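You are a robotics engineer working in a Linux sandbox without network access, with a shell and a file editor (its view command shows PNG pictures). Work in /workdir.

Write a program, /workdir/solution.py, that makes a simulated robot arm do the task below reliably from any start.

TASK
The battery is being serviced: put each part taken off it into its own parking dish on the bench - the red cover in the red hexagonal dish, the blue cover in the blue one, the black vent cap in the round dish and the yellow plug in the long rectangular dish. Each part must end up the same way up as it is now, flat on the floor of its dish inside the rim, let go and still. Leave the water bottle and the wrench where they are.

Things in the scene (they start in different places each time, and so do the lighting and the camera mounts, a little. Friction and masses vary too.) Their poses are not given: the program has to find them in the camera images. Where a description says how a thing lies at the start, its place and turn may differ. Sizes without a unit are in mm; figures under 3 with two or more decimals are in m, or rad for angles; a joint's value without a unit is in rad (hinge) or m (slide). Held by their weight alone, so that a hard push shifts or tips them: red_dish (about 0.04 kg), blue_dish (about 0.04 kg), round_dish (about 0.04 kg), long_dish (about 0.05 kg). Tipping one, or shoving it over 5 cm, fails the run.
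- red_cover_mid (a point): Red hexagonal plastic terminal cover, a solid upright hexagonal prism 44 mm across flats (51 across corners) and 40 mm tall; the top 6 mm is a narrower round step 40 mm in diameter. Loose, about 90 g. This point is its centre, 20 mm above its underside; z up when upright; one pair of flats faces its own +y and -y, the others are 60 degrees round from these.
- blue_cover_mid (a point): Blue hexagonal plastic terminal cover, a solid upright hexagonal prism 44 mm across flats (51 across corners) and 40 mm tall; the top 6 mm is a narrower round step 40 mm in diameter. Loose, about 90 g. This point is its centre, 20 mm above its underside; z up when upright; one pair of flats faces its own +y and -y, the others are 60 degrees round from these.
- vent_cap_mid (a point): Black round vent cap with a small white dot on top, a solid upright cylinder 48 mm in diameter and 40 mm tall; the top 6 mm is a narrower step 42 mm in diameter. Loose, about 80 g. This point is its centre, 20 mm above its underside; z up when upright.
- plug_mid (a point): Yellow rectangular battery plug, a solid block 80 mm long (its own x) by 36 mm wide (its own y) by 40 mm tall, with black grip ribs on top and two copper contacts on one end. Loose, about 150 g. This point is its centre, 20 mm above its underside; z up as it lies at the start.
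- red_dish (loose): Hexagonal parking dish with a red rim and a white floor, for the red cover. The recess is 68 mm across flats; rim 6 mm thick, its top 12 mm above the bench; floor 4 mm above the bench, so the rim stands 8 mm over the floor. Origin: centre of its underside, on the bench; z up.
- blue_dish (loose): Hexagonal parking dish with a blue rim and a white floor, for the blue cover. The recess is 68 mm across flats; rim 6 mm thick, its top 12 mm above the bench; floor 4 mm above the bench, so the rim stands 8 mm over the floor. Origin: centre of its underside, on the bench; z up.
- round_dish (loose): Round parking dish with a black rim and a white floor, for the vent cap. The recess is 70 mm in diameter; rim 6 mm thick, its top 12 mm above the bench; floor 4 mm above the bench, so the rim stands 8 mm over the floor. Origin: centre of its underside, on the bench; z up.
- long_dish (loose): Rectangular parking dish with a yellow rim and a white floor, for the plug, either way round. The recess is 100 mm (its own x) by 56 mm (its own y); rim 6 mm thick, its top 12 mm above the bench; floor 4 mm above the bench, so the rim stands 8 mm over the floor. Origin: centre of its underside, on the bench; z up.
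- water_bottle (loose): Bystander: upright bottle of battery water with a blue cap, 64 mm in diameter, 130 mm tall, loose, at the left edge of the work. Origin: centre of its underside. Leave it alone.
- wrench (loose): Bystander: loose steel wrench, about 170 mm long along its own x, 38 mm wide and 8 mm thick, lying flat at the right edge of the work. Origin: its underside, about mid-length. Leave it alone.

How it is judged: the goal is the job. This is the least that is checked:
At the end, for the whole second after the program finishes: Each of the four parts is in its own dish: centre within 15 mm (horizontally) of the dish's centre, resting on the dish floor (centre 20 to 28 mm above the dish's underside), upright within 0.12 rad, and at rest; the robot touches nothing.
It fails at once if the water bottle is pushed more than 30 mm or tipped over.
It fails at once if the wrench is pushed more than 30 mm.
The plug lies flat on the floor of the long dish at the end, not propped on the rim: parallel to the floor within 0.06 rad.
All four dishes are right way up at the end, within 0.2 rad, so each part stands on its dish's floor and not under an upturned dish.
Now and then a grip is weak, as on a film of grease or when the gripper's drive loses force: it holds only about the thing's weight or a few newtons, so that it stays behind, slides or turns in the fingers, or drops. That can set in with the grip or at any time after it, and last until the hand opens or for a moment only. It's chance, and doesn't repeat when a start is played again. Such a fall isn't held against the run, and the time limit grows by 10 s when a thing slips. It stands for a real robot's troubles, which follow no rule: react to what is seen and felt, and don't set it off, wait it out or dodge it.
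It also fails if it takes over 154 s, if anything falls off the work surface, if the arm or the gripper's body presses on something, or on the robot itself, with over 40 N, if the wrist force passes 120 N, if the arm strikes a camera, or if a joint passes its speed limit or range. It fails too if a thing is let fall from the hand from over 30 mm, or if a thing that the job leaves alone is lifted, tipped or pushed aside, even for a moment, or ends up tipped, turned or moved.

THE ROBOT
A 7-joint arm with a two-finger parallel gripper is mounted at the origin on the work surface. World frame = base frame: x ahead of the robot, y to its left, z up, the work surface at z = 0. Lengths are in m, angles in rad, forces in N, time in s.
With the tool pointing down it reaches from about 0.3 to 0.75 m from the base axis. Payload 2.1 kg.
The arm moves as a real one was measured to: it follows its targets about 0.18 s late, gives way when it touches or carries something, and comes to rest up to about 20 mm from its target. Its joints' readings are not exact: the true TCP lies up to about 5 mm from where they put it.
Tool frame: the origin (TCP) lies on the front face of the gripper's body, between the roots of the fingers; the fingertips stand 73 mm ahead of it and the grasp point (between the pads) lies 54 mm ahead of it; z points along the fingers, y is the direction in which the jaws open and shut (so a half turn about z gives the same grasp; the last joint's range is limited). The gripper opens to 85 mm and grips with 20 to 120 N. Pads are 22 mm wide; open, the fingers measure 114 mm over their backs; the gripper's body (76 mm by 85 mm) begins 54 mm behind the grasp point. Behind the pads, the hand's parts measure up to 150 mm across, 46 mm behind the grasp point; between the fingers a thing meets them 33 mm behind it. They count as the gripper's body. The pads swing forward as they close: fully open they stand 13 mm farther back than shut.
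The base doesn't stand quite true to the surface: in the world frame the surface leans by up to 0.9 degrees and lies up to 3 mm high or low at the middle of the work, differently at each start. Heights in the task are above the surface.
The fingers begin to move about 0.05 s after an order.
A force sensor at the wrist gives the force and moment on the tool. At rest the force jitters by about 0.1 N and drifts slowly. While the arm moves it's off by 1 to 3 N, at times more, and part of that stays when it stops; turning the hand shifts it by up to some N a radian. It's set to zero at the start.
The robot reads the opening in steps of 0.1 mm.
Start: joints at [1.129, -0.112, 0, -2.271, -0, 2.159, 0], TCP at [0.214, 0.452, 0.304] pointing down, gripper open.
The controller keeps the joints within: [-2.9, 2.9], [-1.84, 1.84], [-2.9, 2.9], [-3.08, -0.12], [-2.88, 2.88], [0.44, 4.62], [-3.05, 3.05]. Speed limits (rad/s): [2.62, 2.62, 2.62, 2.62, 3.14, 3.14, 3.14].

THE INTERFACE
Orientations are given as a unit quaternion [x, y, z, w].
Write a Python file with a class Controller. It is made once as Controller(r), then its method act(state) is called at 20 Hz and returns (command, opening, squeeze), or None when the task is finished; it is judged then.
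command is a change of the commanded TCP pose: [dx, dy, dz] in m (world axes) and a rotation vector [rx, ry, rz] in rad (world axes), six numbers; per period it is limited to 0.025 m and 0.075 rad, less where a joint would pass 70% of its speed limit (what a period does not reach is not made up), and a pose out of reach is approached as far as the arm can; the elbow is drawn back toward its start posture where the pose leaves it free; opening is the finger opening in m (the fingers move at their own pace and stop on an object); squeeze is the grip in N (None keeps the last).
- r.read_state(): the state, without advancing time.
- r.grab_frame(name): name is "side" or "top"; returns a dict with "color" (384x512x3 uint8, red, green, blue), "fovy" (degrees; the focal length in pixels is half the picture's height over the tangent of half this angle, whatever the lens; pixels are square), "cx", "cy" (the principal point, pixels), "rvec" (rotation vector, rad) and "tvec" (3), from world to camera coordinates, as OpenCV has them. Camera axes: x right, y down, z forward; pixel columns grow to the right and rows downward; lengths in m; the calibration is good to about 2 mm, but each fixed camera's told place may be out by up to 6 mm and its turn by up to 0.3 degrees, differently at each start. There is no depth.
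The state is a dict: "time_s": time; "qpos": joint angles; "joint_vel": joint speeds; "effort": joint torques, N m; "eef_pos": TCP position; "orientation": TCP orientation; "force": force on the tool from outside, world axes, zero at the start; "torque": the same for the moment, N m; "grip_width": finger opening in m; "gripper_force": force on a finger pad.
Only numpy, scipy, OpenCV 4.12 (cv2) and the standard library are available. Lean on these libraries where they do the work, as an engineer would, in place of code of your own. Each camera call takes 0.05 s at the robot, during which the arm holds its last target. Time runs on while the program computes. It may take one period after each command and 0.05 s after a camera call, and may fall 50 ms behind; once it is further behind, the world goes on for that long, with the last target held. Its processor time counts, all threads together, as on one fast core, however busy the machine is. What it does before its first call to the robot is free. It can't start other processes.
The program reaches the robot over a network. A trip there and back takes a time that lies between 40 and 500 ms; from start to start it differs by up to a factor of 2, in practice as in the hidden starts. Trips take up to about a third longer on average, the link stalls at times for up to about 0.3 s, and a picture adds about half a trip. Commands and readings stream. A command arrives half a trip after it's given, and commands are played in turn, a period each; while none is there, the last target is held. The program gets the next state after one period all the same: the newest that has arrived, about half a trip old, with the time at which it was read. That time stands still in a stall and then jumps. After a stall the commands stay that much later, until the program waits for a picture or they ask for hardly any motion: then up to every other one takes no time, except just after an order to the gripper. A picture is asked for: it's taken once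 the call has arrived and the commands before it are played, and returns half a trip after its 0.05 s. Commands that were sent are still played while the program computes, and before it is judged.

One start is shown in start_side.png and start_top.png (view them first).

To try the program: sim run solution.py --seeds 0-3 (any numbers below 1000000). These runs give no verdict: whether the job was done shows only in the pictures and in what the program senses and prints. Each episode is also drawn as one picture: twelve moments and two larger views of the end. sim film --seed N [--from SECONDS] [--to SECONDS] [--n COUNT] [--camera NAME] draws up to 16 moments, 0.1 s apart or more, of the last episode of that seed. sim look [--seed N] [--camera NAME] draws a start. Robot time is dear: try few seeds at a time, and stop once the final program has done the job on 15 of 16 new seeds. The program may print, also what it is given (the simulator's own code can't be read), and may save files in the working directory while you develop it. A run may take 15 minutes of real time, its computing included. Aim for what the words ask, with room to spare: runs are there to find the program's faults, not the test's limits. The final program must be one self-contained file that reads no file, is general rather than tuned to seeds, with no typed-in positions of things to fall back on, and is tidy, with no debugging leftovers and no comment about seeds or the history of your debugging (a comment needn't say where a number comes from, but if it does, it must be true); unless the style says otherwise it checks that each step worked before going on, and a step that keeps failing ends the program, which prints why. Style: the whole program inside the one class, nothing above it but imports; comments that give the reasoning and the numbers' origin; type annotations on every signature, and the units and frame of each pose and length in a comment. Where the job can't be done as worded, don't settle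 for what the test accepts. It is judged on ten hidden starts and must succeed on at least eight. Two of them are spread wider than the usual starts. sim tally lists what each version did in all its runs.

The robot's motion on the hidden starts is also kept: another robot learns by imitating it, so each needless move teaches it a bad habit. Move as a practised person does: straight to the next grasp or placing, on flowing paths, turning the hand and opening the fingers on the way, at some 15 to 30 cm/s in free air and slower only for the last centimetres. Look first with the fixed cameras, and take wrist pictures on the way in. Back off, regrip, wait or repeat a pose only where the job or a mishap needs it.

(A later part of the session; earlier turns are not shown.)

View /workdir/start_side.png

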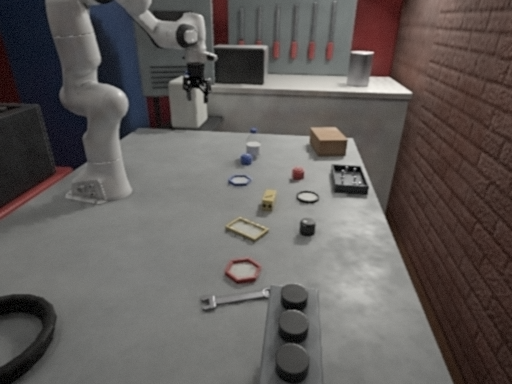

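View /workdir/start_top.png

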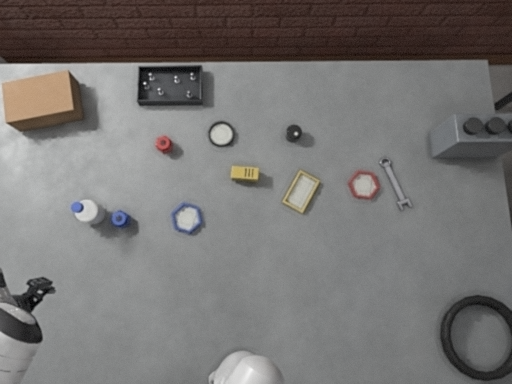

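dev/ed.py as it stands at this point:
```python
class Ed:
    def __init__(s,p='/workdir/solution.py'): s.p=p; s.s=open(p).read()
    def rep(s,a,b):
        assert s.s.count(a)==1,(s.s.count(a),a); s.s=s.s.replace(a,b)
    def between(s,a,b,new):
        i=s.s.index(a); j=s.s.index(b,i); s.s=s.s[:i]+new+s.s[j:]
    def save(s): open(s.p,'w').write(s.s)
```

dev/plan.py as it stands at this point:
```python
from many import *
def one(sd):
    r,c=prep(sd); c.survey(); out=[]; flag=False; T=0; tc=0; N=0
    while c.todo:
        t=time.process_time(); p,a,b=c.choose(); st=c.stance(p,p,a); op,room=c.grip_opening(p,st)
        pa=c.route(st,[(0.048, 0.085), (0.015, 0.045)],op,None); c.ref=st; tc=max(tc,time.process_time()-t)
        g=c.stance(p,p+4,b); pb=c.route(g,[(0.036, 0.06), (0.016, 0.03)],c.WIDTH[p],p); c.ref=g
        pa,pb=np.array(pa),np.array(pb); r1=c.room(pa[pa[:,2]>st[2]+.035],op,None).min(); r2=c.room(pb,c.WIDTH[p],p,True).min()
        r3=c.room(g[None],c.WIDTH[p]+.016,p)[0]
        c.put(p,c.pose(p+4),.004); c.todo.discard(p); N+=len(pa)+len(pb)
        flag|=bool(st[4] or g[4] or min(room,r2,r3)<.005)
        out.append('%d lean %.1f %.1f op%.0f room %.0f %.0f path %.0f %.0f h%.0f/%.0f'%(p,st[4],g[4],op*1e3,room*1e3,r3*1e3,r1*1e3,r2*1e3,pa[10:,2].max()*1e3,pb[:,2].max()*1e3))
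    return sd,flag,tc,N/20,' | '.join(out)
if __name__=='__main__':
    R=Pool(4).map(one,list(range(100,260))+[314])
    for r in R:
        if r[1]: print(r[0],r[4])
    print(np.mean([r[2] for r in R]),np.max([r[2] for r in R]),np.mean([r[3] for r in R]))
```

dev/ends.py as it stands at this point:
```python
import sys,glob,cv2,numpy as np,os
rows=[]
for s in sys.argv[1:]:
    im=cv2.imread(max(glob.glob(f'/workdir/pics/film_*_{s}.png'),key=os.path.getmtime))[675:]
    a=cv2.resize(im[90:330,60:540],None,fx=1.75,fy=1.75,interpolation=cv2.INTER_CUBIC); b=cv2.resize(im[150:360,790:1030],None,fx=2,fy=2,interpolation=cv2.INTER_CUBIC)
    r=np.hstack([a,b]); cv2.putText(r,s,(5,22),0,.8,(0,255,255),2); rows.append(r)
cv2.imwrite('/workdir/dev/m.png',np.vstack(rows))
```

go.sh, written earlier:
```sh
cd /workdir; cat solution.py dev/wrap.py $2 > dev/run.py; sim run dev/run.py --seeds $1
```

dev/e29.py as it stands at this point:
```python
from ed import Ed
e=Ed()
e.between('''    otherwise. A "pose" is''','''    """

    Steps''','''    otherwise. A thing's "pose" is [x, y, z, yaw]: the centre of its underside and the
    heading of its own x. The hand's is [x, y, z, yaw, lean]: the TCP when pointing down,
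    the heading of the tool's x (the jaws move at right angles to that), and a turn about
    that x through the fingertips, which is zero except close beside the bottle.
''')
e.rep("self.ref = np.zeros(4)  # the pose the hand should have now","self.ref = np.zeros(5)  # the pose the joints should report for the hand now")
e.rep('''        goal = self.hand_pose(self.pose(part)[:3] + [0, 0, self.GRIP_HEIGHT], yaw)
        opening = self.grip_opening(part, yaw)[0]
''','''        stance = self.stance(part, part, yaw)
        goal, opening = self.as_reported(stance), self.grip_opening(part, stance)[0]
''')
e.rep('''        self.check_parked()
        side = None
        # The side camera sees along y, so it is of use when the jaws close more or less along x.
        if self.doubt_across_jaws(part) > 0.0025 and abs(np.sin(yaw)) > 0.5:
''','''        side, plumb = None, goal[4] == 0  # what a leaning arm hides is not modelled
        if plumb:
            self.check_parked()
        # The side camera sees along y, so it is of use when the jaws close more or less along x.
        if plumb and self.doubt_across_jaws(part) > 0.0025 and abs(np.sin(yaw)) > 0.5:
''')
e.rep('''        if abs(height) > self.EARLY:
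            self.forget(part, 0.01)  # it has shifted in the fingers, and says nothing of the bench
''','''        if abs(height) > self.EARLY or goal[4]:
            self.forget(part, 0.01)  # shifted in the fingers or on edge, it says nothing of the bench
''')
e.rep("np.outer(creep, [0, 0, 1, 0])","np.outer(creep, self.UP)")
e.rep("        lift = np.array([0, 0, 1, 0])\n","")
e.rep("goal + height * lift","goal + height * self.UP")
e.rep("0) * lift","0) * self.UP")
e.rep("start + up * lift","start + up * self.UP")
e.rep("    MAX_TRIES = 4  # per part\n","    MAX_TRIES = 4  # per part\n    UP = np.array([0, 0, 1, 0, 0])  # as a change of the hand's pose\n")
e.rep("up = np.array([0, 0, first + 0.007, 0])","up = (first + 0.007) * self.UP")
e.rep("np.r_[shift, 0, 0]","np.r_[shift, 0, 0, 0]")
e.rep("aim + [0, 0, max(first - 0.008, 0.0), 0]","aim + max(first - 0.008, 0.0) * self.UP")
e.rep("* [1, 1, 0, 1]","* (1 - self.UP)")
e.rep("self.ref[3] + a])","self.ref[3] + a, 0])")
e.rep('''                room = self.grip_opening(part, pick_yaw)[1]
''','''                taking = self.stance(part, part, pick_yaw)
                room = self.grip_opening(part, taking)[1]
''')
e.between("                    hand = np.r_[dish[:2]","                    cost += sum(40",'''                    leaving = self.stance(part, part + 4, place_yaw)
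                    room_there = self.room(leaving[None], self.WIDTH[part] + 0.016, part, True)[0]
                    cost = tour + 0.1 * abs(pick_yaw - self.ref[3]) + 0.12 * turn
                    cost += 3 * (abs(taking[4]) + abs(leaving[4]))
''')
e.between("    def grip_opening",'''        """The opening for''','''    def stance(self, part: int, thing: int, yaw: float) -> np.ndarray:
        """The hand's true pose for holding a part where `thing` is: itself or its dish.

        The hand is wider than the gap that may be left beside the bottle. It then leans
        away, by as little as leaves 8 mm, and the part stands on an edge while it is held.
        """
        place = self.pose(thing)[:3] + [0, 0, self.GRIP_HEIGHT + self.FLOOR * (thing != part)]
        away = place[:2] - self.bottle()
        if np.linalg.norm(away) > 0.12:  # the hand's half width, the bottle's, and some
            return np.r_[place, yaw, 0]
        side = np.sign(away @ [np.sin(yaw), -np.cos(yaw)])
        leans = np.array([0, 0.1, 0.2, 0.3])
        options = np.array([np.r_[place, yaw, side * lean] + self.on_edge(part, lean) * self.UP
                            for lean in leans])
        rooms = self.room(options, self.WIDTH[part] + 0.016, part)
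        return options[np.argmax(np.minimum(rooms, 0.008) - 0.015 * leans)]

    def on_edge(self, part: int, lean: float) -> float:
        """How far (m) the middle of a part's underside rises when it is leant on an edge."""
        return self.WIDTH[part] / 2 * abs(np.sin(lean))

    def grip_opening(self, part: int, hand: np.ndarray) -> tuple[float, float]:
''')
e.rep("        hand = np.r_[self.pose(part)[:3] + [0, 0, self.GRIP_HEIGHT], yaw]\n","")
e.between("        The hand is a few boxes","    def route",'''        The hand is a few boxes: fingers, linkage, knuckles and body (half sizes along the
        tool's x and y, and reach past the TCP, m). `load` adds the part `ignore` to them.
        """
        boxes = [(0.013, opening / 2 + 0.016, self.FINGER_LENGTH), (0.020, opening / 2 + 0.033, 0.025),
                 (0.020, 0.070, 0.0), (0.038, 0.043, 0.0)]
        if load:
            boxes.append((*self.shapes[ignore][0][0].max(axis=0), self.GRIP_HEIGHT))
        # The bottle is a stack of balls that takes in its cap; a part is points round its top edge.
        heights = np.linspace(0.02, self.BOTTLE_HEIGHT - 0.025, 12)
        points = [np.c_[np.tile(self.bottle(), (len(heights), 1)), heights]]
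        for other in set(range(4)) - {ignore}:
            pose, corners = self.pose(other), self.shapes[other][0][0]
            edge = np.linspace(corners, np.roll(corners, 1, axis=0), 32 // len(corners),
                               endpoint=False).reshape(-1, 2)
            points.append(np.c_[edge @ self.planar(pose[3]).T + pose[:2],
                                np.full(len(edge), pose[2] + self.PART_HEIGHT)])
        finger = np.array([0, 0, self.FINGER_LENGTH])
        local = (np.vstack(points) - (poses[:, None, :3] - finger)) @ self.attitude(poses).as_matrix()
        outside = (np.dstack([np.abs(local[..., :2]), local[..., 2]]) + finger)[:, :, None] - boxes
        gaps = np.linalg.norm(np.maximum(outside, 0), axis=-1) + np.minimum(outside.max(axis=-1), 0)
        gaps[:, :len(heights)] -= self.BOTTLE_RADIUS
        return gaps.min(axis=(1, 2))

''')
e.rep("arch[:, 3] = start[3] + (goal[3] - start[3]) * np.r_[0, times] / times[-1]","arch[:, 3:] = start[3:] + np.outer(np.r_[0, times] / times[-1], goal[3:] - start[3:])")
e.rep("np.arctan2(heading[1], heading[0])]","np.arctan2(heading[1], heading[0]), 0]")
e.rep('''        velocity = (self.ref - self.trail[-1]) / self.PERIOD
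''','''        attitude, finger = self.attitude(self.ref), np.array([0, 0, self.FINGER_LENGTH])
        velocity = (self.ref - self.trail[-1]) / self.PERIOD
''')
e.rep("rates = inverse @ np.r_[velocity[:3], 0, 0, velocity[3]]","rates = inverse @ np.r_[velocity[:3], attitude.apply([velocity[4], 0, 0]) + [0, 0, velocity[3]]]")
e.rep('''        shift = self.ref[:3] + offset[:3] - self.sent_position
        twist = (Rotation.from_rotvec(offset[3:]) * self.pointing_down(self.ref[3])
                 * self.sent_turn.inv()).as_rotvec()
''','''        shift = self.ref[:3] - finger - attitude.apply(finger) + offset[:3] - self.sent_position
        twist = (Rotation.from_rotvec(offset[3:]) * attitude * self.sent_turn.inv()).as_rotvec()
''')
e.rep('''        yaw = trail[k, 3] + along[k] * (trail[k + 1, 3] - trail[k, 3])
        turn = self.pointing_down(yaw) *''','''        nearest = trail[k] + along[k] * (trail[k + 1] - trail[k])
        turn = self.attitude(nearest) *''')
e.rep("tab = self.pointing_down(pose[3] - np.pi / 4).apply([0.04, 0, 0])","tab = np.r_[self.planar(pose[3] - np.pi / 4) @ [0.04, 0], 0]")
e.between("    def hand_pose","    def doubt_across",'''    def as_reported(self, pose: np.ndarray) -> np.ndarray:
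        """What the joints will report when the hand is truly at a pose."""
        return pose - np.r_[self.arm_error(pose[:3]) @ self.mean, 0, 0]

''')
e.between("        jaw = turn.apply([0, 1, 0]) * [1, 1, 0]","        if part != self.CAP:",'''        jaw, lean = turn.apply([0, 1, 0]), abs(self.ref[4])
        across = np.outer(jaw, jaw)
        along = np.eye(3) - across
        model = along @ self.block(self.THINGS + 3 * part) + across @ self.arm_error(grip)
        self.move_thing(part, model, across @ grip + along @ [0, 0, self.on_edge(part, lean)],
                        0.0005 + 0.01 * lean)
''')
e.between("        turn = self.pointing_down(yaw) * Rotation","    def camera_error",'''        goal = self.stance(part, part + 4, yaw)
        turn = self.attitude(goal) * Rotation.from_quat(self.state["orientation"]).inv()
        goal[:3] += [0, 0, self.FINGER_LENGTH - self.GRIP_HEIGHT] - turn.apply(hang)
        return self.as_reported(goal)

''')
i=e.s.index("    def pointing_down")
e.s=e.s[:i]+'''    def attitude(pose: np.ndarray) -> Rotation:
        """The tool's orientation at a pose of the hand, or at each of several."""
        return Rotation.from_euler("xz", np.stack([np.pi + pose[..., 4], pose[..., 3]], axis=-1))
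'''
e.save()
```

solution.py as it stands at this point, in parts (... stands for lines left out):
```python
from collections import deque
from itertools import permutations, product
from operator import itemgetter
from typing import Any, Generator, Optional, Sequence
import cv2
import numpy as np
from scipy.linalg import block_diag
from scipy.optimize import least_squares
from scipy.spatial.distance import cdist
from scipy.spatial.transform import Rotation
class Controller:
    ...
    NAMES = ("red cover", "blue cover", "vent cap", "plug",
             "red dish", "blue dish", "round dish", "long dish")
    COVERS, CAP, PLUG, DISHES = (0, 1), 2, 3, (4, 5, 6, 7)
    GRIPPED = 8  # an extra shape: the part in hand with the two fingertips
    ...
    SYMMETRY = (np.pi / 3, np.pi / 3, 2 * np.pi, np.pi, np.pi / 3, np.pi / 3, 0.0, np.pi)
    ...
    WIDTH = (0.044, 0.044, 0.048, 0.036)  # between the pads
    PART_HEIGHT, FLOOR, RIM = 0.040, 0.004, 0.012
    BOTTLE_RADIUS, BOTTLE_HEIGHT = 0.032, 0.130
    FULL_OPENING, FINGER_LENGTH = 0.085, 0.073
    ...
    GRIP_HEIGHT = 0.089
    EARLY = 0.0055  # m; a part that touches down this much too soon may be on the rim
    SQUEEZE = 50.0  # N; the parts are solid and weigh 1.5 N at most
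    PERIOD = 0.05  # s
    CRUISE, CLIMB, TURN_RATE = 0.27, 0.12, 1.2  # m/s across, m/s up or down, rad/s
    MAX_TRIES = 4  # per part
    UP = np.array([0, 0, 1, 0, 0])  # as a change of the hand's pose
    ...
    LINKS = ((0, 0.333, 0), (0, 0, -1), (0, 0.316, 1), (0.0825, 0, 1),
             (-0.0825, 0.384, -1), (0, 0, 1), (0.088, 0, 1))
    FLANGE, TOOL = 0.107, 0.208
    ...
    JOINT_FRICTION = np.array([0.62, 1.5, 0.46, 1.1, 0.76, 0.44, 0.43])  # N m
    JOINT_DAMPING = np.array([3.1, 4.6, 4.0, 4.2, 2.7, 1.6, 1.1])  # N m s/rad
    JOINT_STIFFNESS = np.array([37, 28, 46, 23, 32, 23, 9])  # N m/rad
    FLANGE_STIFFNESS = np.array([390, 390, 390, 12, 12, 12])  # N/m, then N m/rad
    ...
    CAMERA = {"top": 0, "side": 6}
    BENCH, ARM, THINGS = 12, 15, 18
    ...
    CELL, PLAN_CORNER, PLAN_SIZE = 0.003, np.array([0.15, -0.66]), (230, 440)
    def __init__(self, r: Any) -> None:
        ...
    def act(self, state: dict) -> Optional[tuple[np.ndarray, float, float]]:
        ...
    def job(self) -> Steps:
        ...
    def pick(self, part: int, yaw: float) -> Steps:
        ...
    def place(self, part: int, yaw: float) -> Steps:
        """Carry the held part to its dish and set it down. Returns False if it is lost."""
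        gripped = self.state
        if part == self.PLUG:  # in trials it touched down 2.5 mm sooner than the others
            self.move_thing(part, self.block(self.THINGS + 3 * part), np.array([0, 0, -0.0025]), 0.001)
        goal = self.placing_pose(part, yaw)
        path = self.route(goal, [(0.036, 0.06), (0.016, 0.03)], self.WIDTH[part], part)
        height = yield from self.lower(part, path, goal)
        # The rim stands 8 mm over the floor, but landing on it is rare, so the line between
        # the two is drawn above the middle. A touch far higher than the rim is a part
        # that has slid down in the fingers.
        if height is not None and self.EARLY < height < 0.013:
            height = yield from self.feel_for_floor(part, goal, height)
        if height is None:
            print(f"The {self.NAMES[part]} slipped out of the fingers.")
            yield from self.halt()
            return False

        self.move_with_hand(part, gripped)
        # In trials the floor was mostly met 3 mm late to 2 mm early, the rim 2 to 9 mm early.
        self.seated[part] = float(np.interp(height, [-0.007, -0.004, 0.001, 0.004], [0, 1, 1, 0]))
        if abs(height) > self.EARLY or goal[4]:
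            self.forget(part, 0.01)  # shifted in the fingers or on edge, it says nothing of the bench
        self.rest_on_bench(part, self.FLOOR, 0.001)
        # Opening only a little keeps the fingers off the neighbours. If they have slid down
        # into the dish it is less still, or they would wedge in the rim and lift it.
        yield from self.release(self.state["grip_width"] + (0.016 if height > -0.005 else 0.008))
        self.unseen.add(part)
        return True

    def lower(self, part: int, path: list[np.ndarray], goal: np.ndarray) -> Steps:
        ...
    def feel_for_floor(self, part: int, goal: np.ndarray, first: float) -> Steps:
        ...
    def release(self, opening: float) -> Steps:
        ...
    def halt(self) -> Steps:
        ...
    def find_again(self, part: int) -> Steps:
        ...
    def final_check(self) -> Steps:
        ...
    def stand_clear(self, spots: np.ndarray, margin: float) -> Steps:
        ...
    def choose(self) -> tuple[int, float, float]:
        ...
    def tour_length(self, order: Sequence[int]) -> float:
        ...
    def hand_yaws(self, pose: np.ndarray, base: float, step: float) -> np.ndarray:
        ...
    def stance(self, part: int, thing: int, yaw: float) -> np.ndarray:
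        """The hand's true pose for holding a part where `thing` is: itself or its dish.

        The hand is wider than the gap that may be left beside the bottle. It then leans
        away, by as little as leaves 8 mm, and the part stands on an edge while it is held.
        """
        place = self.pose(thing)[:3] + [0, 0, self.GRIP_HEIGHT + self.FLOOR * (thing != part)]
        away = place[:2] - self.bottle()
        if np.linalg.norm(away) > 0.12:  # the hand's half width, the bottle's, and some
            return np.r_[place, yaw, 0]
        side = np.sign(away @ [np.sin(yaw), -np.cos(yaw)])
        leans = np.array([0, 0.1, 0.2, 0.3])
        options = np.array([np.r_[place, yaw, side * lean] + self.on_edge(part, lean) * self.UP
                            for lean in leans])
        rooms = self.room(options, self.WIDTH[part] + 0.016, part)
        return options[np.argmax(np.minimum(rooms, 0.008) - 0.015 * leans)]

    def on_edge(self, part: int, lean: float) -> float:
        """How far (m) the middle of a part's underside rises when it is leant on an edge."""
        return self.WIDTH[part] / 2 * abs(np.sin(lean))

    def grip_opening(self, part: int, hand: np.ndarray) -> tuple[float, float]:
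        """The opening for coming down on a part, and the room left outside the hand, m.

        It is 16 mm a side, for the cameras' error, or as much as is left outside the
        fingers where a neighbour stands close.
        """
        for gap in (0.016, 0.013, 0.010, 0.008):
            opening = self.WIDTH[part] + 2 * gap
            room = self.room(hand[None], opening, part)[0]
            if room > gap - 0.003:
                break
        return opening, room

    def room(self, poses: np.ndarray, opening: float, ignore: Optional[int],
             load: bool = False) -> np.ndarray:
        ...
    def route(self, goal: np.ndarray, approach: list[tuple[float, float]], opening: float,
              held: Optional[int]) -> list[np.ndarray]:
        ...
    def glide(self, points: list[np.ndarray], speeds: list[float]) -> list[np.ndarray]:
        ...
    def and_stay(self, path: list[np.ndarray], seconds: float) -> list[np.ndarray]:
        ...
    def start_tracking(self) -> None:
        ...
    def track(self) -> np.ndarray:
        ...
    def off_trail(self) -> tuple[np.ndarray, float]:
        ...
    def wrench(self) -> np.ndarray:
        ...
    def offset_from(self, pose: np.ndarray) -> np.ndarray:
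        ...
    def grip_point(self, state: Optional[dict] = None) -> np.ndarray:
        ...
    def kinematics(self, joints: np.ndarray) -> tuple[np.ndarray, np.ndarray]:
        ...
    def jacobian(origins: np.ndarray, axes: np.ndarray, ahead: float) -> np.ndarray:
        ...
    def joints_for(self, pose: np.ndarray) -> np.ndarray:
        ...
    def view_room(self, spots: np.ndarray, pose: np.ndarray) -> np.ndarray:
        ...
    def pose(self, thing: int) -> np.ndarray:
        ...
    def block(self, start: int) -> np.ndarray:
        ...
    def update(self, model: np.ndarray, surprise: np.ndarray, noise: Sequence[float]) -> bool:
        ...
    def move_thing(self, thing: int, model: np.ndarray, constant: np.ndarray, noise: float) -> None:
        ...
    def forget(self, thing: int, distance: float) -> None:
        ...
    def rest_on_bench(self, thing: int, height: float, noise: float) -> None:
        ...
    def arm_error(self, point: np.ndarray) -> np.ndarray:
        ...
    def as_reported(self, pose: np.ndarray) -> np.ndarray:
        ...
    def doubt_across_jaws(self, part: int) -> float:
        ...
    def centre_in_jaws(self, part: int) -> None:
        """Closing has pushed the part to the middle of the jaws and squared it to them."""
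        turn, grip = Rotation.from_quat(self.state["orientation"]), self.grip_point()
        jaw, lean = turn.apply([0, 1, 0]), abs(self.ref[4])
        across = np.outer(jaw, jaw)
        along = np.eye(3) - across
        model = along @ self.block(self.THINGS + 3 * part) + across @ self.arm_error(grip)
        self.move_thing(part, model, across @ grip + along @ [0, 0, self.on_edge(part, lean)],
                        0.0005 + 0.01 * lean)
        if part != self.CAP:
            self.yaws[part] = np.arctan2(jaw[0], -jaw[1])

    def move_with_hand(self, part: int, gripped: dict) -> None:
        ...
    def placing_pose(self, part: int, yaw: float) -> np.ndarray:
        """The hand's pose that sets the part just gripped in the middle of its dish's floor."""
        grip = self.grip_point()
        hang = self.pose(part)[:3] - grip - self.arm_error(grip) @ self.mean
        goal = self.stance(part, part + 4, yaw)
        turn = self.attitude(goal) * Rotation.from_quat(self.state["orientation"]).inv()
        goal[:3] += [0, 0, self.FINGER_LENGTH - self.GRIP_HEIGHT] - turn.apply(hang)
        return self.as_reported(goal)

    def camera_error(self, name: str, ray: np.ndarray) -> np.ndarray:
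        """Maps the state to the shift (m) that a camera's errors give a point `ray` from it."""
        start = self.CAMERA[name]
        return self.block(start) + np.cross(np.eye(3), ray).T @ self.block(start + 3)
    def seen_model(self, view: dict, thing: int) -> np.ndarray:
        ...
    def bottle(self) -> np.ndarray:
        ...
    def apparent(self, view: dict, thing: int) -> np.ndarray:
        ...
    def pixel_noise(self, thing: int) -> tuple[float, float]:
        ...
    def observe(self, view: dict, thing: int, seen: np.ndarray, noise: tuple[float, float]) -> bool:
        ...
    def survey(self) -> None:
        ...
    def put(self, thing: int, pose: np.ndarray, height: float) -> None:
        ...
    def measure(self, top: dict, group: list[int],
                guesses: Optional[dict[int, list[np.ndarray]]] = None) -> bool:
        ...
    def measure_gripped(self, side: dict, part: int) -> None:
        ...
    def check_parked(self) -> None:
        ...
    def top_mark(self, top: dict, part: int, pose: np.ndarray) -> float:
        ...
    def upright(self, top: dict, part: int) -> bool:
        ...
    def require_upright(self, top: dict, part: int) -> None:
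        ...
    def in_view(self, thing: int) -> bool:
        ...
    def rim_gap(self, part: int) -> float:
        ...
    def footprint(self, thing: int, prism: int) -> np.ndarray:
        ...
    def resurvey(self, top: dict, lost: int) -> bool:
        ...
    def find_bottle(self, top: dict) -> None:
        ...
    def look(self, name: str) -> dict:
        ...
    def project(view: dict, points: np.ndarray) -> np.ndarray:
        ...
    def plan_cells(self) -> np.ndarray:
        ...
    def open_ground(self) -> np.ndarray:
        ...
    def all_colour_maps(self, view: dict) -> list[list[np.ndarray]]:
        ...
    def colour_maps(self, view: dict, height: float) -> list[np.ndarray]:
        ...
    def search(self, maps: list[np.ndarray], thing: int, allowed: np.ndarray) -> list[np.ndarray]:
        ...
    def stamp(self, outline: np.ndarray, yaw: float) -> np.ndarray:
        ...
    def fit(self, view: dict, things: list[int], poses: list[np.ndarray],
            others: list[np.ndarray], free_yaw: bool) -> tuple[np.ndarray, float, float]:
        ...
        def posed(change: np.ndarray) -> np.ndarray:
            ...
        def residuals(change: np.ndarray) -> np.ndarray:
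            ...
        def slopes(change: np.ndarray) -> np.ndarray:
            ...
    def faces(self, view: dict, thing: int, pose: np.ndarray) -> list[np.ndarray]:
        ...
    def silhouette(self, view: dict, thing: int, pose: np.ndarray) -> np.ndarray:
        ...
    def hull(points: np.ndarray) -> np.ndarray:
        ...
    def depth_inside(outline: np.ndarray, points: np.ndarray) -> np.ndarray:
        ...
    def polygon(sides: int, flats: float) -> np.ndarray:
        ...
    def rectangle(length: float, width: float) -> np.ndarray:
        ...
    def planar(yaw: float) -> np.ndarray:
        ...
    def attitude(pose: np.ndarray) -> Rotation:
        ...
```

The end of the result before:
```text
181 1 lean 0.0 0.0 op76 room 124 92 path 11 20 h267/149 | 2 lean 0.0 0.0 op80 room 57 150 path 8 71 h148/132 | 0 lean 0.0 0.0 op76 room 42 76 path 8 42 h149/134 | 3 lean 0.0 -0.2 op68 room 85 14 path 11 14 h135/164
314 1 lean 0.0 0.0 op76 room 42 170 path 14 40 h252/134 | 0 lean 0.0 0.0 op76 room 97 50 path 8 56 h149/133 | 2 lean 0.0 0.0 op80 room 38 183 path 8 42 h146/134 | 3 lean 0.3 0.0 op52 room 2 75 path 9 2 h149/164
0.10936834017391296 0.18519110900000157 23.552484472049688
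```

```bash
cd /workdir; sh dev/go.sh 314; sim run dev/run.py --seeds 181; sim tally | tail -2
```

```text
seed 314: ran (46.58 s, 1.18 s of it while the program computed)
  peaks (forces smoothed over 0.04 s; joint_speed as a share of its limit): {'wrist_N': 9.4, 'joint_speed': 0.34}
  printed:
    5.1 grip blue cover w 42.9 f 53 track [-0.4  0.7 -2.5]
    5.1     side q 0.85 share 0.67 yaw 74 moved [-1.2  0.3 -0. ]
    8.1   touch 0.7 track [-0.6  1.1] w 42.9 f 54
    11.5     seen [5, 1] True q 0.84 expected [-0.7  1.3] off [-1.6  6.1] yaw -3 gap 5.1 mark 0.32
    12.2 grip red cover w 43.8 f 50 track [0.9 1.6 1.4]
    14.7   touch -1.6 track [0.3 0.1] w 43.8 f 50
    18.2 grip vent cap w 46.2 f 51 track [ 1.9 -0.7  0.6]
    21.4   touch -0.2 track [ 0.2 -0.4] w 46.2 f 52
    26.2 grip plug w 38.5 f 47 track [ 1.8 -0.3  0.2]
    29.4   touch 8.3 track [-0.   1.3] w 38.5 f 47
    The plug touched 8 mm early.
    31.9   touch 8.5 track [-1.1  0.1] w 38.5 f 47
    34.0   touch 8.3 track [-0.2 -1.3] w 38.5 f 47
    36.5     seen [4, 0] True q 0.79 expected [0.2 0.1] off [3.4 0.3] yaw 8 gap 7.0 mark 0.41
    36.5     seen [6, 2] True q 0.72 expected [1.9 0.1] off [1.2 1. ] yaw -45 gap 9.0 mark 0.70
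    36.5     seen [7, 3] True q 0.77 expected [1. 0.] off [ 7. -4.] yaw 4 gap -0.1 mark 0.26
    The plug is not well inside its dish.
    40.1 grip plug w 35.2 f 51 track [0.3 0.2 2.2]
    42.3   touch -4.1 track [-0.6 -0.8] w 35.2 f 51
    44.7     seen [7, 3] True q 0.73 expected [-0.8 -0.9] off [-0.8 -0.4] yaw -2 gap 8.1 mark 0.28
    Done: all four parts were seen in their dishes.
    log 43112b
seed 314 drawn, picture: /workdir/pics/film_50_314.png
1 run
seed 181: ran (35.78 s, 1.15 s of it while the program computed)
  peaks (forces smoothed over 0.04 s; joint_speed as a share of its limit): {'wrist_N': 8.95, 'joint_speed': 0.44}
  printed:
    5.4 grip blue cover w 42.9 f 53 track [ 0.8  1.  -1.4]
    5.4     side q 0.83 share 0.65 yaw 65 moved [-0.3  0.2  0. ]
    9.2   touch 1.0 track [1.2 2.2] w 42.9 f 54
    12.4     seen [5, 1] True q 0.78 expected [1.2 2.4] off [1.8 5.5] yaw 6 gap 5.5 mark 0.37
    13.1 grip vent cap w 46.3 f 52 track [ 2.4 -0.5 -0.5]
    15.5   touch -0.8 track [-0.1  0.7] w 46.3 f 52
    19.0     seen [6, 2] True q 0.72 expected [-0.1  0.7] off [-0.5  0.5] yaw -156 gap 9.8 mark 0.73
    19.8 grip red cover w 42.9 f 53 track [ 0.4 -0.7  0.1]
    23.2   touch -0.1 track [0.6 0.4] w 42.9 f 54
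    26.7 grip plug w 35.2 f 50 track [-1.5 -0.7  1. ]
    31.3   touch -2.8 track [ 2.3 -0.9] w 35.5 f 31
    33.9     seen [4, 0] True q 0.77 expected [0.7 0.3] off [-0.9  2.9] yaw -5 gap 8.2 mark 0.37
    33.9     seen [7, 3] True q 0.80 expected [ 2.9 -1. ] off [ 0.7 -1.9] yaw -1 gap 7.7 mark 0.28
    Done: all four parts were seen in their dishes.
    log ebcb9e
seed 181 drawn, picture: /workdir/pics/film_51_181.png
1 run
version 11, dev/run.py: 2 runs, on seeds 181,314; peak wrist force 9 N, highest fall 0 mm, largest shift of a thing to be left alone 0 mm
The program as it stands hasn't run.
```

```bash
cd /workdir/dev; cat > e30.py <<'E'
from ed import Ed
e=Ed()
e.between("        jaw, lean = turn.apply([0, 1, 0]), abs(self.ref[4])","        if part != self.CAP:",'''        jaw = turn.apply([0, 1, 0]) * [1, 1, 0]
        across = np.outer(jaw, jaw) / (jaw @ jaw)
        model = (np.eye(3) - across) @ self.block(self.THINGS + 3 * part) + across @ self.arm_error(grip)
        pads = grip - turn.apply([0, 0, 0.012])  # the middle of where they bear
        self.move_thing(part, model, across @ pads, 0.0005 + 0.01 * abs(self.ref[4]))
''')
e.between("        goal = self.stance(part, part + 4, yaw)\n        turn","        return self.as_reported(goal)",'''        goal = self.stance(part, part + 4, yaw)
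        # Friction keeps a part from squaring to leaning pads, so it lies flat with the lean
        # it was taken with. With any other it comes down on an edge.
        goal[4] = self.ref[4] or goal[4]
        edge = self.WIDTH[part] / 2 * abs(np.sin(goal[4] - self.ref[4]))
        turn = self.attitude(goal) * Rotation.from_quat(self.state["orientation"]).inv()
        goal[:3] = (self.pose(part + 4)[:3] - turn.apply(hang)
                    + [0, 0, self.FLOOR + edge + self.FINGER_LENGTH])
''')
e.rep("away, by as little as leaves 8 mm, and the part stands on an edge while it is held.","away, by as little as leaves 8 mm, and rises by as much as the lower fingertip dips.")
e.rep('''        options = np.array([np.r_[place, yaw, side * lean] + self.on_edge(part, lean) * self.UP
                            for lean in leans])
''','''        options = np.array([np.r_[place + [0, 0, lean * self.WIDTH[part] / 2], yaw, side * lean]
                            for lean in leans])
''')
e.between("    def on_edge","    def grip_opening","")
e.rep("# shifted in the fingers or on edge, it says nothing of the bench","# shifted or held aslant, it says nothing of the bench")
e.rep('"""Closing has pushed the part to the middle of the jaws and squared it to them."""','"""Closing has pushed the part to the middle of the jaws and turned it to their yaw."""')
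e.save()
E
python3 e30.py; cd ..; sh dev/go.sh 314; sim tally | tail -2; sim film --seed 314 --from 24 --to 33 --n 12 --camera side
```

```text
seed 314: ran (34.32 s, 1.15 s of it while the program computed)
  peaks (forces smoothed over 0.04 s; joint_speed as a share of its limit): {'wrist_N': 9.41, 'joint_speed': 0.34}
  printed:
    5.1 grip blue cover w 42.9 f 53 track [-0.4  0.7 -2.4]
    5.1     side q 0.84 share 0.67 yaw 74 moved [-1.2  0.3 -0. ]
    8.1   touch 0.7 track [-0.8  1.2] w 42.9 f 54
    11.5     seen [5, 1] True q 0.84 expected [-0.8  1.3] off [-1.8  6.2] yaw -5 gap 4.5 mark 0.33
    12.1 grip red cover w 43.7 f 50 track [0.7 1.6 1.5]
    14.7   touch -1.6 track [0.3 0.2] w 43.7 f 50
    18.1 grip vent cap w 46.2 f 51 track [ 2.  -0.9  0.9]
    21.3   touch -0.4 track [ 0.3 -0.2] w 46.2 f 52
    26.2 grip plug w 38.5 f 47 track [ 0.6 -0.6 -0.2]
    29.8   touch -0.9 track [ 0.4 -0.1] w 38.5 f 48
    32.1     seen [4, 0] True q 0.79 expected [0.3 0.1] off [3.4 0.4] yaw 4 gap 7.8 mark 0.40
    32.1     seen [6, 2] True q 0.72 expected [2.  0.2] off [1.3 1. ] yaw -44 gap 8.9 mark 0.69
    32.1     seen [7, 3] True q 0.78 expected [1.7 1.4] off [4.1 4.9] yaw 1 gap 3.5 mark 0.28
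    Done: all four parts were seen in their dishes.
    log 43112b
seed 314 drawn, picture: /workdir/pics/film_52_314.png
1 run
version 12, dev/run.py: 1 runs, on seeds 314; peak wrist force 9 N, highest fall 0 mm, largest shift of a thing to be left alone 0 mm
The program as it stands hasn't run.
picture: /workdir/pics/part_23_314.png
```

View /workdir/pics/part_23_314.png

```bash
cd /workdir; sed -n 14,60p solution.py; sed -n '/def choose/,/def glide/p' solution.py; awk 'length>108' solution.py
```

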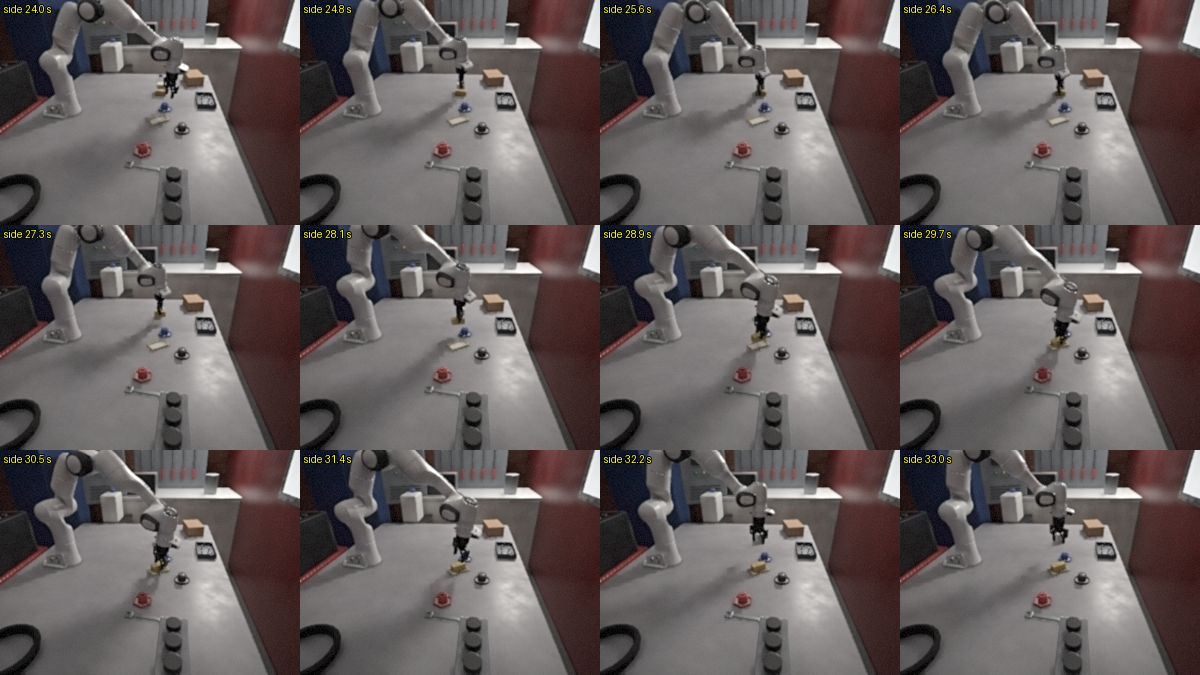

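```text
class Controller:
    """Parks four battery parts, each in its own dish.

    The top camera finds the things and a shape model is fitted to each. One Kalman
    filter holds their places together with the errors of both cameras, of the bench
    and of the arm, so each part that is set down and seen improves the next placing.
    The job is a generator that moves a reference pose once a period; `track` turns
    that pose into commands.

    Units are m, rad, N and s, and the frame is the world frame, unless a comment says
    otherwise. A thing's "pose" is [x, y, z, yaw]: the centre of its underside and the
    heading of its own x. The hand's is [x, y, z, yaw, lean]: the TCP when pointing down,
    the heading of the tool's x (the jaws move at right angles to that), and a turn about
    that x through the fingertips, which is zero except close beside the bottle.
    """

    Steps = Generator[None, None, Any]  # a piece of the job; it yields once a period

    # Things 0 to 3 are the parts; part i belongs in dish i + 4.
    NAMES = ("red cover", "blue cover", "vent cap", "plug",
             "red dish", "blue dish", "round dish", "long dish")
    COVERS, CAP, PLUG, DISHES = (0, 1), 2, 3, (4, 5, 6, 7)
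    GRIPPED = 8  # an extra shape: the part in hand with the two fingertips
    # The turn that makes a thing look the same again; the cap has its dot, 0 is round.
    SYMMETRY = (np.pi / 3, np.pi / 3, 2 * np.pi, np.pi, np.pi / 3, np.pi / 3, 0.0, np.pi)
    # Sizes from the task, m.
    WIDTH = (0.044, 0.044, 0.048, 0.036)  # between the pads
    PART_HEIGHT, FLOOR, RIM = 0.040, 0.004, 0.012
    BOTTLE_RADIUS, BOTTLE_HEIGHT = 0.032, 0.130
    FULL_OPENING, FINGER_LENGTH = 0.085, 0.073

    # TCP above a part's underside, m. The fingertips are then about 17 mm up: they pass
    # over the rims, and the pads hold the part at and above its centre of mass.
    GRIP_HEIGHT = 0.089
    EARLY = 0.0055  # m; a part that touches down this much too soon may be on the rim
    SQUEEZE = 50.0  # N; the parts are solid and weigh 1.5 N at most
    PERIOD = 0.05  # s
    CRUISE, CLIMB, TURN_RATE = 0.27, 0.12, 1.2  # m/s across, m/s up or down, rad/s
    MAX_TRIES = 4  # per part
    UP = np.array([0, 0, 1, 0, 0])  # as a change of the hand's pose

    # The Franka arm's modified Denavit-Hartenberg rows (a in m, d in m, twist in
    # quarter turns), and the flange and the TCP along the last axis, m.
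    LINKS = ((0, 0.333, 0), (0, 0, -1), (0, 0.316, 1), (0.0825, 0, 1),
             (-0.0825, 0.384, -1), (0, 0, 1), (0.088, 0, 1))
    FLANGE, TOOL = 0.107, 0.208
    # A spring-and-friction model fitted to recordings of this arm.
    def choose(self) -> tuple[int, float, float]:
        """The next part, and the hand's yaw for picking and for placing it.

        Costs are in m of travel: the shortest round of the parts left, plus turning,
        plus a price on tight room, which puts off a part that another one blocks.
        """
        options = []
        for part in self.todo:
            here, dish = self.pose(part), self.pose(part + 4)
            tour = min(self.tour_length((part,) + rest)
                       for rest in permutations(self.todo - {part}))
            any_way = part == self.CAP  # the others are gripped and set down by their flats
            step = np.pi / 12 if any_way else self.SYMMETRY[part]
            for pick_yaw in self.hand_yaws(here, self.ref[3] if any_way else here[3], step):
                taking = self.stance(part, part, pick_yaw)
                room = self.grip_opening(part, taking)[1]
                for place_yaw in self.hand_yaws(dish, pick_yaw if any_way else dish[3], step):
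                    turn = abs(place_yaw - pick_yaw)
                    if turn > (np.pi if part == self.PLUG else 1.6):
                        continue
                    leaving = self.stance(part, part + 4, place_yaw)
                    room_there = self.room(leaving[None], self.WIDTH[part] + 0.016, part, True)[0]
                    cost = tour + 0.1 * abs(pick_yaw - self.ref[3]) + 0.12 * turn
                    cost += 3 * (abs(taking[4]) + abs(leaving[4]))
                    cost += sum(40 * max(0.018 - gap, 0) + 200 * max(0.006 - gap, 0)
                                for gap in (room, room_there))
                    cost += sum(0.3 * np.cos(pick_yaw - yaw) ** 2 for i, yaw in self.blocked if i == part)
                    if len(self.todo) == 4:
                        # Nothing is calibrated yet. The cameras' error cancels along the
                        # pads if the part is not turned, and across them the side camera
                        # measures it, best along x. Flat sides forgive more than the cap's.
                        cost += 0.25 * turn + 0.2 * abs(np.cos(pick_yaw)) + 0.2 * (part == self.CAP)
                    options.append((cost, part, pick_yaw, place_yaw))
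        return min(options)[1:]

    def tour_length(self, order: Sequence[int]) -> float:
        """Level distance (m) from the hand through these parts and their dishes."""
        stops = [self.ref[:2]] + [self.pose(i + k)[:2] for i in order for k in (0, 4)]
        return float(np.linalg.norm(np.diff(stops, axis=0), axis=1).sum())

    def hand_yaws(self, pose: np.ndarray, base: float, step: float) -> np.ndarray:
        """Yaws `base` + k `step` at a pose that keep the last joint 0.5 rad off its stops."""
        yaws = base + step * np.arange(-24, 25)
        return yaws[np.abs(yaws - np.arctan2(pose[1], pose[0])) < 2.5]

    def stance(self, part: int, thing: int, yaw: float) -> np.ndarray:
        """The hand's true pose for holding a part where `thing` is: itself or its dish.

        The hand is wider than the gap that may be left beside the bottle. It then leans
        away, by as little as leaves 8 mm, and rises by as much as the lower fingertip dips.
        """
        place = self.pose(thing)[:3] + [0, 0, self.GRIP_HEIGHT + self.FLOOR * (thing != part)]
        away = place[:2] - self.bottle()
        if np.linalg.norm(away) > 0.12:  # the hand's half width, the bottle's, and some
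            return np.r_[place, yaw, 0]
        side = np.sign(away @ [np.sin(yaw), -np.cos(yaw)])
        leans = np.array([0, 0.1, 0.2, 0.3])
        options = np.array([np.r_[place + [0, 0, lean * self.WIDTH[part] / 2], yaw, side * lean]
                            for lean in leans])
        rooms = self.room(options, self.WIDTH[part] + 0.016, part)
        return options[np.argmax(np.minimum(rooms, 0.008) - 0.015 * leans)]

    def grip_opening(self, part: int, hand: np.ndarray) -> tuple[float, float]:
        """The opening for coming down on a part, and the room left outside the hand, m.

        It is 16 mm a side, for the cameras' error, or as much as is left outside the
        fingers where a neighbour stands close.
        """
        for gap in (0.016, 0.013, 0.010, 0.008):
            opening = self.WIDTH[part] + 2 * gap
            room = self.room(hand[None], opening, part)[0]
            if room > gap - 0.003:
                break
        return opening, room

    def room(self, poses: np.ndarray, opening: float, ignore: Optional[int],
             load: bool = False) -> np.ndarray:
        """Least gap (m) from the hand at each pose to the bottle and the other parts.

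        The hand is a few boxes: fingers, linkage, knuckles and body (half sizes along the
        tool's x and y, and reach past the TCP, m). `load` adds the part `ignore` to them.
        """
        boxes = [(0.013, opening / 2 + 0.016, self.FINGER_LENGTH), (0.020, opening / 2 + 0.033, 0.025),
                 (0.020, 0.070, 0.0), (0.038, 0.043, 0.0)]
        if load:
            boxes.append((*self.shapes[ignore][0][0].max(axis=0), self.GRIP_HEIGHT))
        # The bottle is a stack of balls that takes in its cap; a part is points round its top edge.
        heights = np.linspace(0.02, self.BOTTLE_HEIGHT - 0.025, 12)
        points = [np.c_[np.tile(self.bottle(), (len(heights), 1)), heights]]
        for other in set(range(4)) - {ignore}:
            pose, corners = self.pose(other), self.shapes[other][0][0]
            edge = np.linspace(corners, np.roll(corners, 1, axis=0), 32 // len(corners),
                               endpoint=False).reshape(-1, 2)
            points.append(np.c_[edge @ self.planar(pose[3]).T + pose[:2],
                                np.full(len(edge), pose[2] + self.PART_HEIGHT)])
        finger = np.array([0, 0, self.FINGER_LENGTH])
        local = (np.vstack(points) - (poses[:, None, :3] - finger)) @ self.attitude(poses).as_matrix()
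        outside = (np.dstack([np.abs(local[..., :2]), local[..., 2]]) + finger)[:, :, None] - boxes
        gaps = np.linalg.norm(np.maximum(outside, 0), axis=-1) + np.minimum(outside.max(axis=-1), 0)
        gaps[:, :len(heights)] -= self.BOTTLE_RADIUS
        return gaps.min(axis=(1, 2))

    def route(self, goal: np.ndarray, approach: list[tuple[float, float]], opening: float,
              held: Optional[int]) -> list[np.ndarray]:
        """The lowest arch from the reference to `goal` that clears everything.

        `approach` lists the stretches of the upright way down, as (height above the goal
        in m, speed from there on in m/s). Low is also safest, should the part drop.
        """
        start = self.ref
        down = [goal + height * self.UP for height, _ in approach] + [goal]
        low = bool(start[2] < self.GRIP_HEIGHT + 0.03)
        span = np.linalg.norm(goal[:2] - start[:2])
        best, best_room = [], -np.inf
        for level in self.GRIP_HEIGHT + np.array([0.045, 0.06, 0.075, 0.095, 0.12, 0.16]):
            for slope in (0.07, 0.02):  # m over which the arch rises and falls
                share = min(slope / max(span, 1e-3), 0.4)
                rise, fall = start + share * (goal - start), goal + share * (start - goal)
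                rise[2], fall[2] = level, level
                # Go straight up first: out of the dish, or clear of the part just parked.
                up = max(0.028 if held is not None else 0.042, level - start[2] - slope / 2)
                over = down[0] + max(level - slope / 2 - down[0][2], 0) * self.UP
                arch = np.array([start + up * self.UP, rise, fall, over] if low else [start, fall, over])
                speeds = self.CRUISE * np.array([0.75, 1.0, 0.65][-len(arch) + 1:])
                # The hand turns evenly along the arch, which is slowed if that takes longer.
                times = np.cumsum(np.linalg.norm(np.diff(arch[:, :3], axis=0), axis=1) / speeds) + 1e-6
                arch[:, 3:] = start[3:] + np.outer(np.r_[0, times] / times[-1], goal[3:] - start[3:])
                speeds /= max(1, abs(goal[3] - start[3]) / self.TURN_RATE / times[-1])
                path = self.glide(list(arch) + down,
                                  [self.CLIMB, *speeds, self.CLIMB] + [speed for _, speed in approach])
                poses = np.array(path)
                # At the two ends the room is what the choice of grip made it.
                away = np.minimum(np.linalg.norm(poses[:, :2] - start[:2], axis=1),
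                                  np.linalg.norm(poses[:, :2] - goal[:2], axis=1))
                gaps = self.room(poses, opening, held, held is not None)
                spare = (gaps - np.minimum(away / 2, 0.018))[away > 0.012].min(initial=1.0)
                if spare >= 0:
                    return path
                if spare > best_room + 0.002:
                    best, best_room = path, spare
        return best

    def glide(self, points: list[np.ndarray], speeds: list[float]) -> list[np.ndarray]:
```

```bash
cd /workdir/dev; cat > e31.py <<'E'
from ed import Ed
e=Ed()
e.between("    def stance","    def grip_opening",'''    def stance(self, part: int, thing: int, yaw: float, lean: float = 0.0) -> np.ndarray:
        """The hand's true pose for holding a part where `thing` is: itself or its dish.

        The hand is wider than the gap that may be left beside the bottle. It then departs
        from `lean` by as little as leaves 10 mm, and rises as much as a fingertip dips.
        """
        place = self.pose(thing)[:3] + [0, 0, self.GRIP_HEIGHT + self.FLOOR * (thing != part)]
        # The hand's half width and the bottle's add up to 0.107 m, and more with a lean.
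        if np.linalg.norm(place[:2] - self.bottle()) > 0.12 * (1 + abs(lean)):
            return np.r_[place, yaw, lean]
        leans = np.arange(-3, 4) / 10
        options = np.array([np.r_[place + [0, 0, abs(angle) * self.WIDTH[part] / 2], yaw, angle]
                            for angle in leans])
        rooms = self.room(options, self.WIDTH[part] + 0.016, part)
        return options[np.argmax(np.minimum(rooms, 0.010) - 0.015 * np.abs(leans - lean))]

''')
e.between("        goal = self.stance(part, part + 4, yaw)\n        # Fr","        edge = self.WIDTH",'''        # Friction keeps a part from squaring to leaning pads, so it lies flat with the lean
        # it was taken with. With any other it comes down on an edge.
        goal = self.stance(part, part + 4, yaw, self.ref[4])
''')
e.rep("plus a price on tight room, which puts off a part that another one blocks.","plus a price on leaning and on tight room, which puts off a part that is hemmed in.")
e.rep("which is zero except close beside the bottle.","which is zero unless the bottle is in the way.")
e.save()
E
python3 e31.py; OMP_NUM_THREADS=1 python3 plan.py; cd ..; sed -n '/def placing_pose/,/def camera_error/p' solution.py; cp solution.py dev/final2.py; sim run solution.py --seeds 316-319; sim tally | tail -1; python3 dev/ends.py 316 317 318 319
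```

View /workdir/dev/m.png

```text
181 1 lean 0.0 0.0 op76 room 124 92 path 11 20 h267/149 | 2 lean 0.0 0.0 op80 room 57 150 path 8 71 h148/132 | 0 lean 0.0 0.0 op76 room 42 76 path 8 42 h149/134 | 3 lean 0.0 -0.2 op68 room 85 14 path 11 14 h135/164
314 1 lean 0.0 0.0 op76 room 42 170 path 14 40 h252/134 | 0 lean 0.0 0.0 op76 room 97 50 path 8 56 h149/133 | 2 lean 0.0 0.0 op80 room 38 183 path 8 42 h146/134 | 3 lean 0.3 0.0 op52 room 2 75 path 9 2 h149/164
0.11201753238509313 0.24618146499999938 23.552484472049688
    def placing_pose(self, part: int, yaw: float) -> np.ndarray:
        """The hand's pose that sets the part just gripped in the middle of its dish's floor."""
        grip = self.grip_point()
        hang = self.pose(part)[:3] - grip - self.arm_error(grip) @ self.mean
        # Friction keeps a part from squaring to leaning pads, so it lies flat with the lean
        # it was taken with. With any other it comes down on an edge.
        goal = self.stance(part, part + 4, yaw, self.ref[4])
        edge = self.WIDTH[part] / 2 * abs(np.sin(goal[4] - self.ref[4]))
        turn = self.attitude(goal) * Rotation.from_quat(self.state["orientation"]).inv()
        goal[:3] = (self.pose(part + 4)[:3] - turn.apply(hang)
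                    + [0, 0, self.FLOOR + edge + self.FINGER_LENGTH])
        return self.as_reported(goal)

    def camera_error(self, name: str, ray: np.ndarray) -> np.ndarray:
seed 316: ran (34.08 s, 1.0 s of it while the program computed)
  peaks (forces smoothed over 0.04 s; joint_speed as a share of its limit): {'wrist_N': 7.86, 'joint_speed': 0.46}
  printed:
    Done: all four parts were seen in their dishes.
seed 317: ran (35.34 s, 1.3 s of it while the program computed)
  peaks (forces smoothed over 0.04 s; joint_speed as a share of its limit): {'wrist_N': 8.14, 'joint_speed': 0.4}
  printed:
    Done: all four parts were seen in their dishes.
seed 318: ran (41.58 s, 1.07 s of it while the program computed)
  peaks (forces smoothed over 0.04 s; joint_speed as a share of its limit): {'wrist_N': 8.21, 'joint_speed': 0.48}
  printed:
    The red cover is not well inside its dish.
    Done: all four parts were seen in their dishes.
seed 319: ran (31.72 s, 1.2 s of it while the program computed)
  peaks (forces smoothed over 0.04 s; joint_speed as a share of its limit): {'wrist_N': 9.35, 'joint_speed': 0.3}
  printed:
    Done: all four parts were seen in their dishes.
seed 316 drawn, picture: /workdir/pics/film_56_316.png
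seed 317 drawn, picture: /workdir/pics/film_56_317.png
seed 318 drawn, picture: /workdir/pics/film_56_318.png
seed 319 drawn, picture: /workdir/pics/film_56_319.png
4 run
version 13, solution.py as it stands: 4 runs, on seeds 316-319; peak wrist force 9 N, highest fall 0 mm, largest shift of a thing to be left alone 0 mm
```

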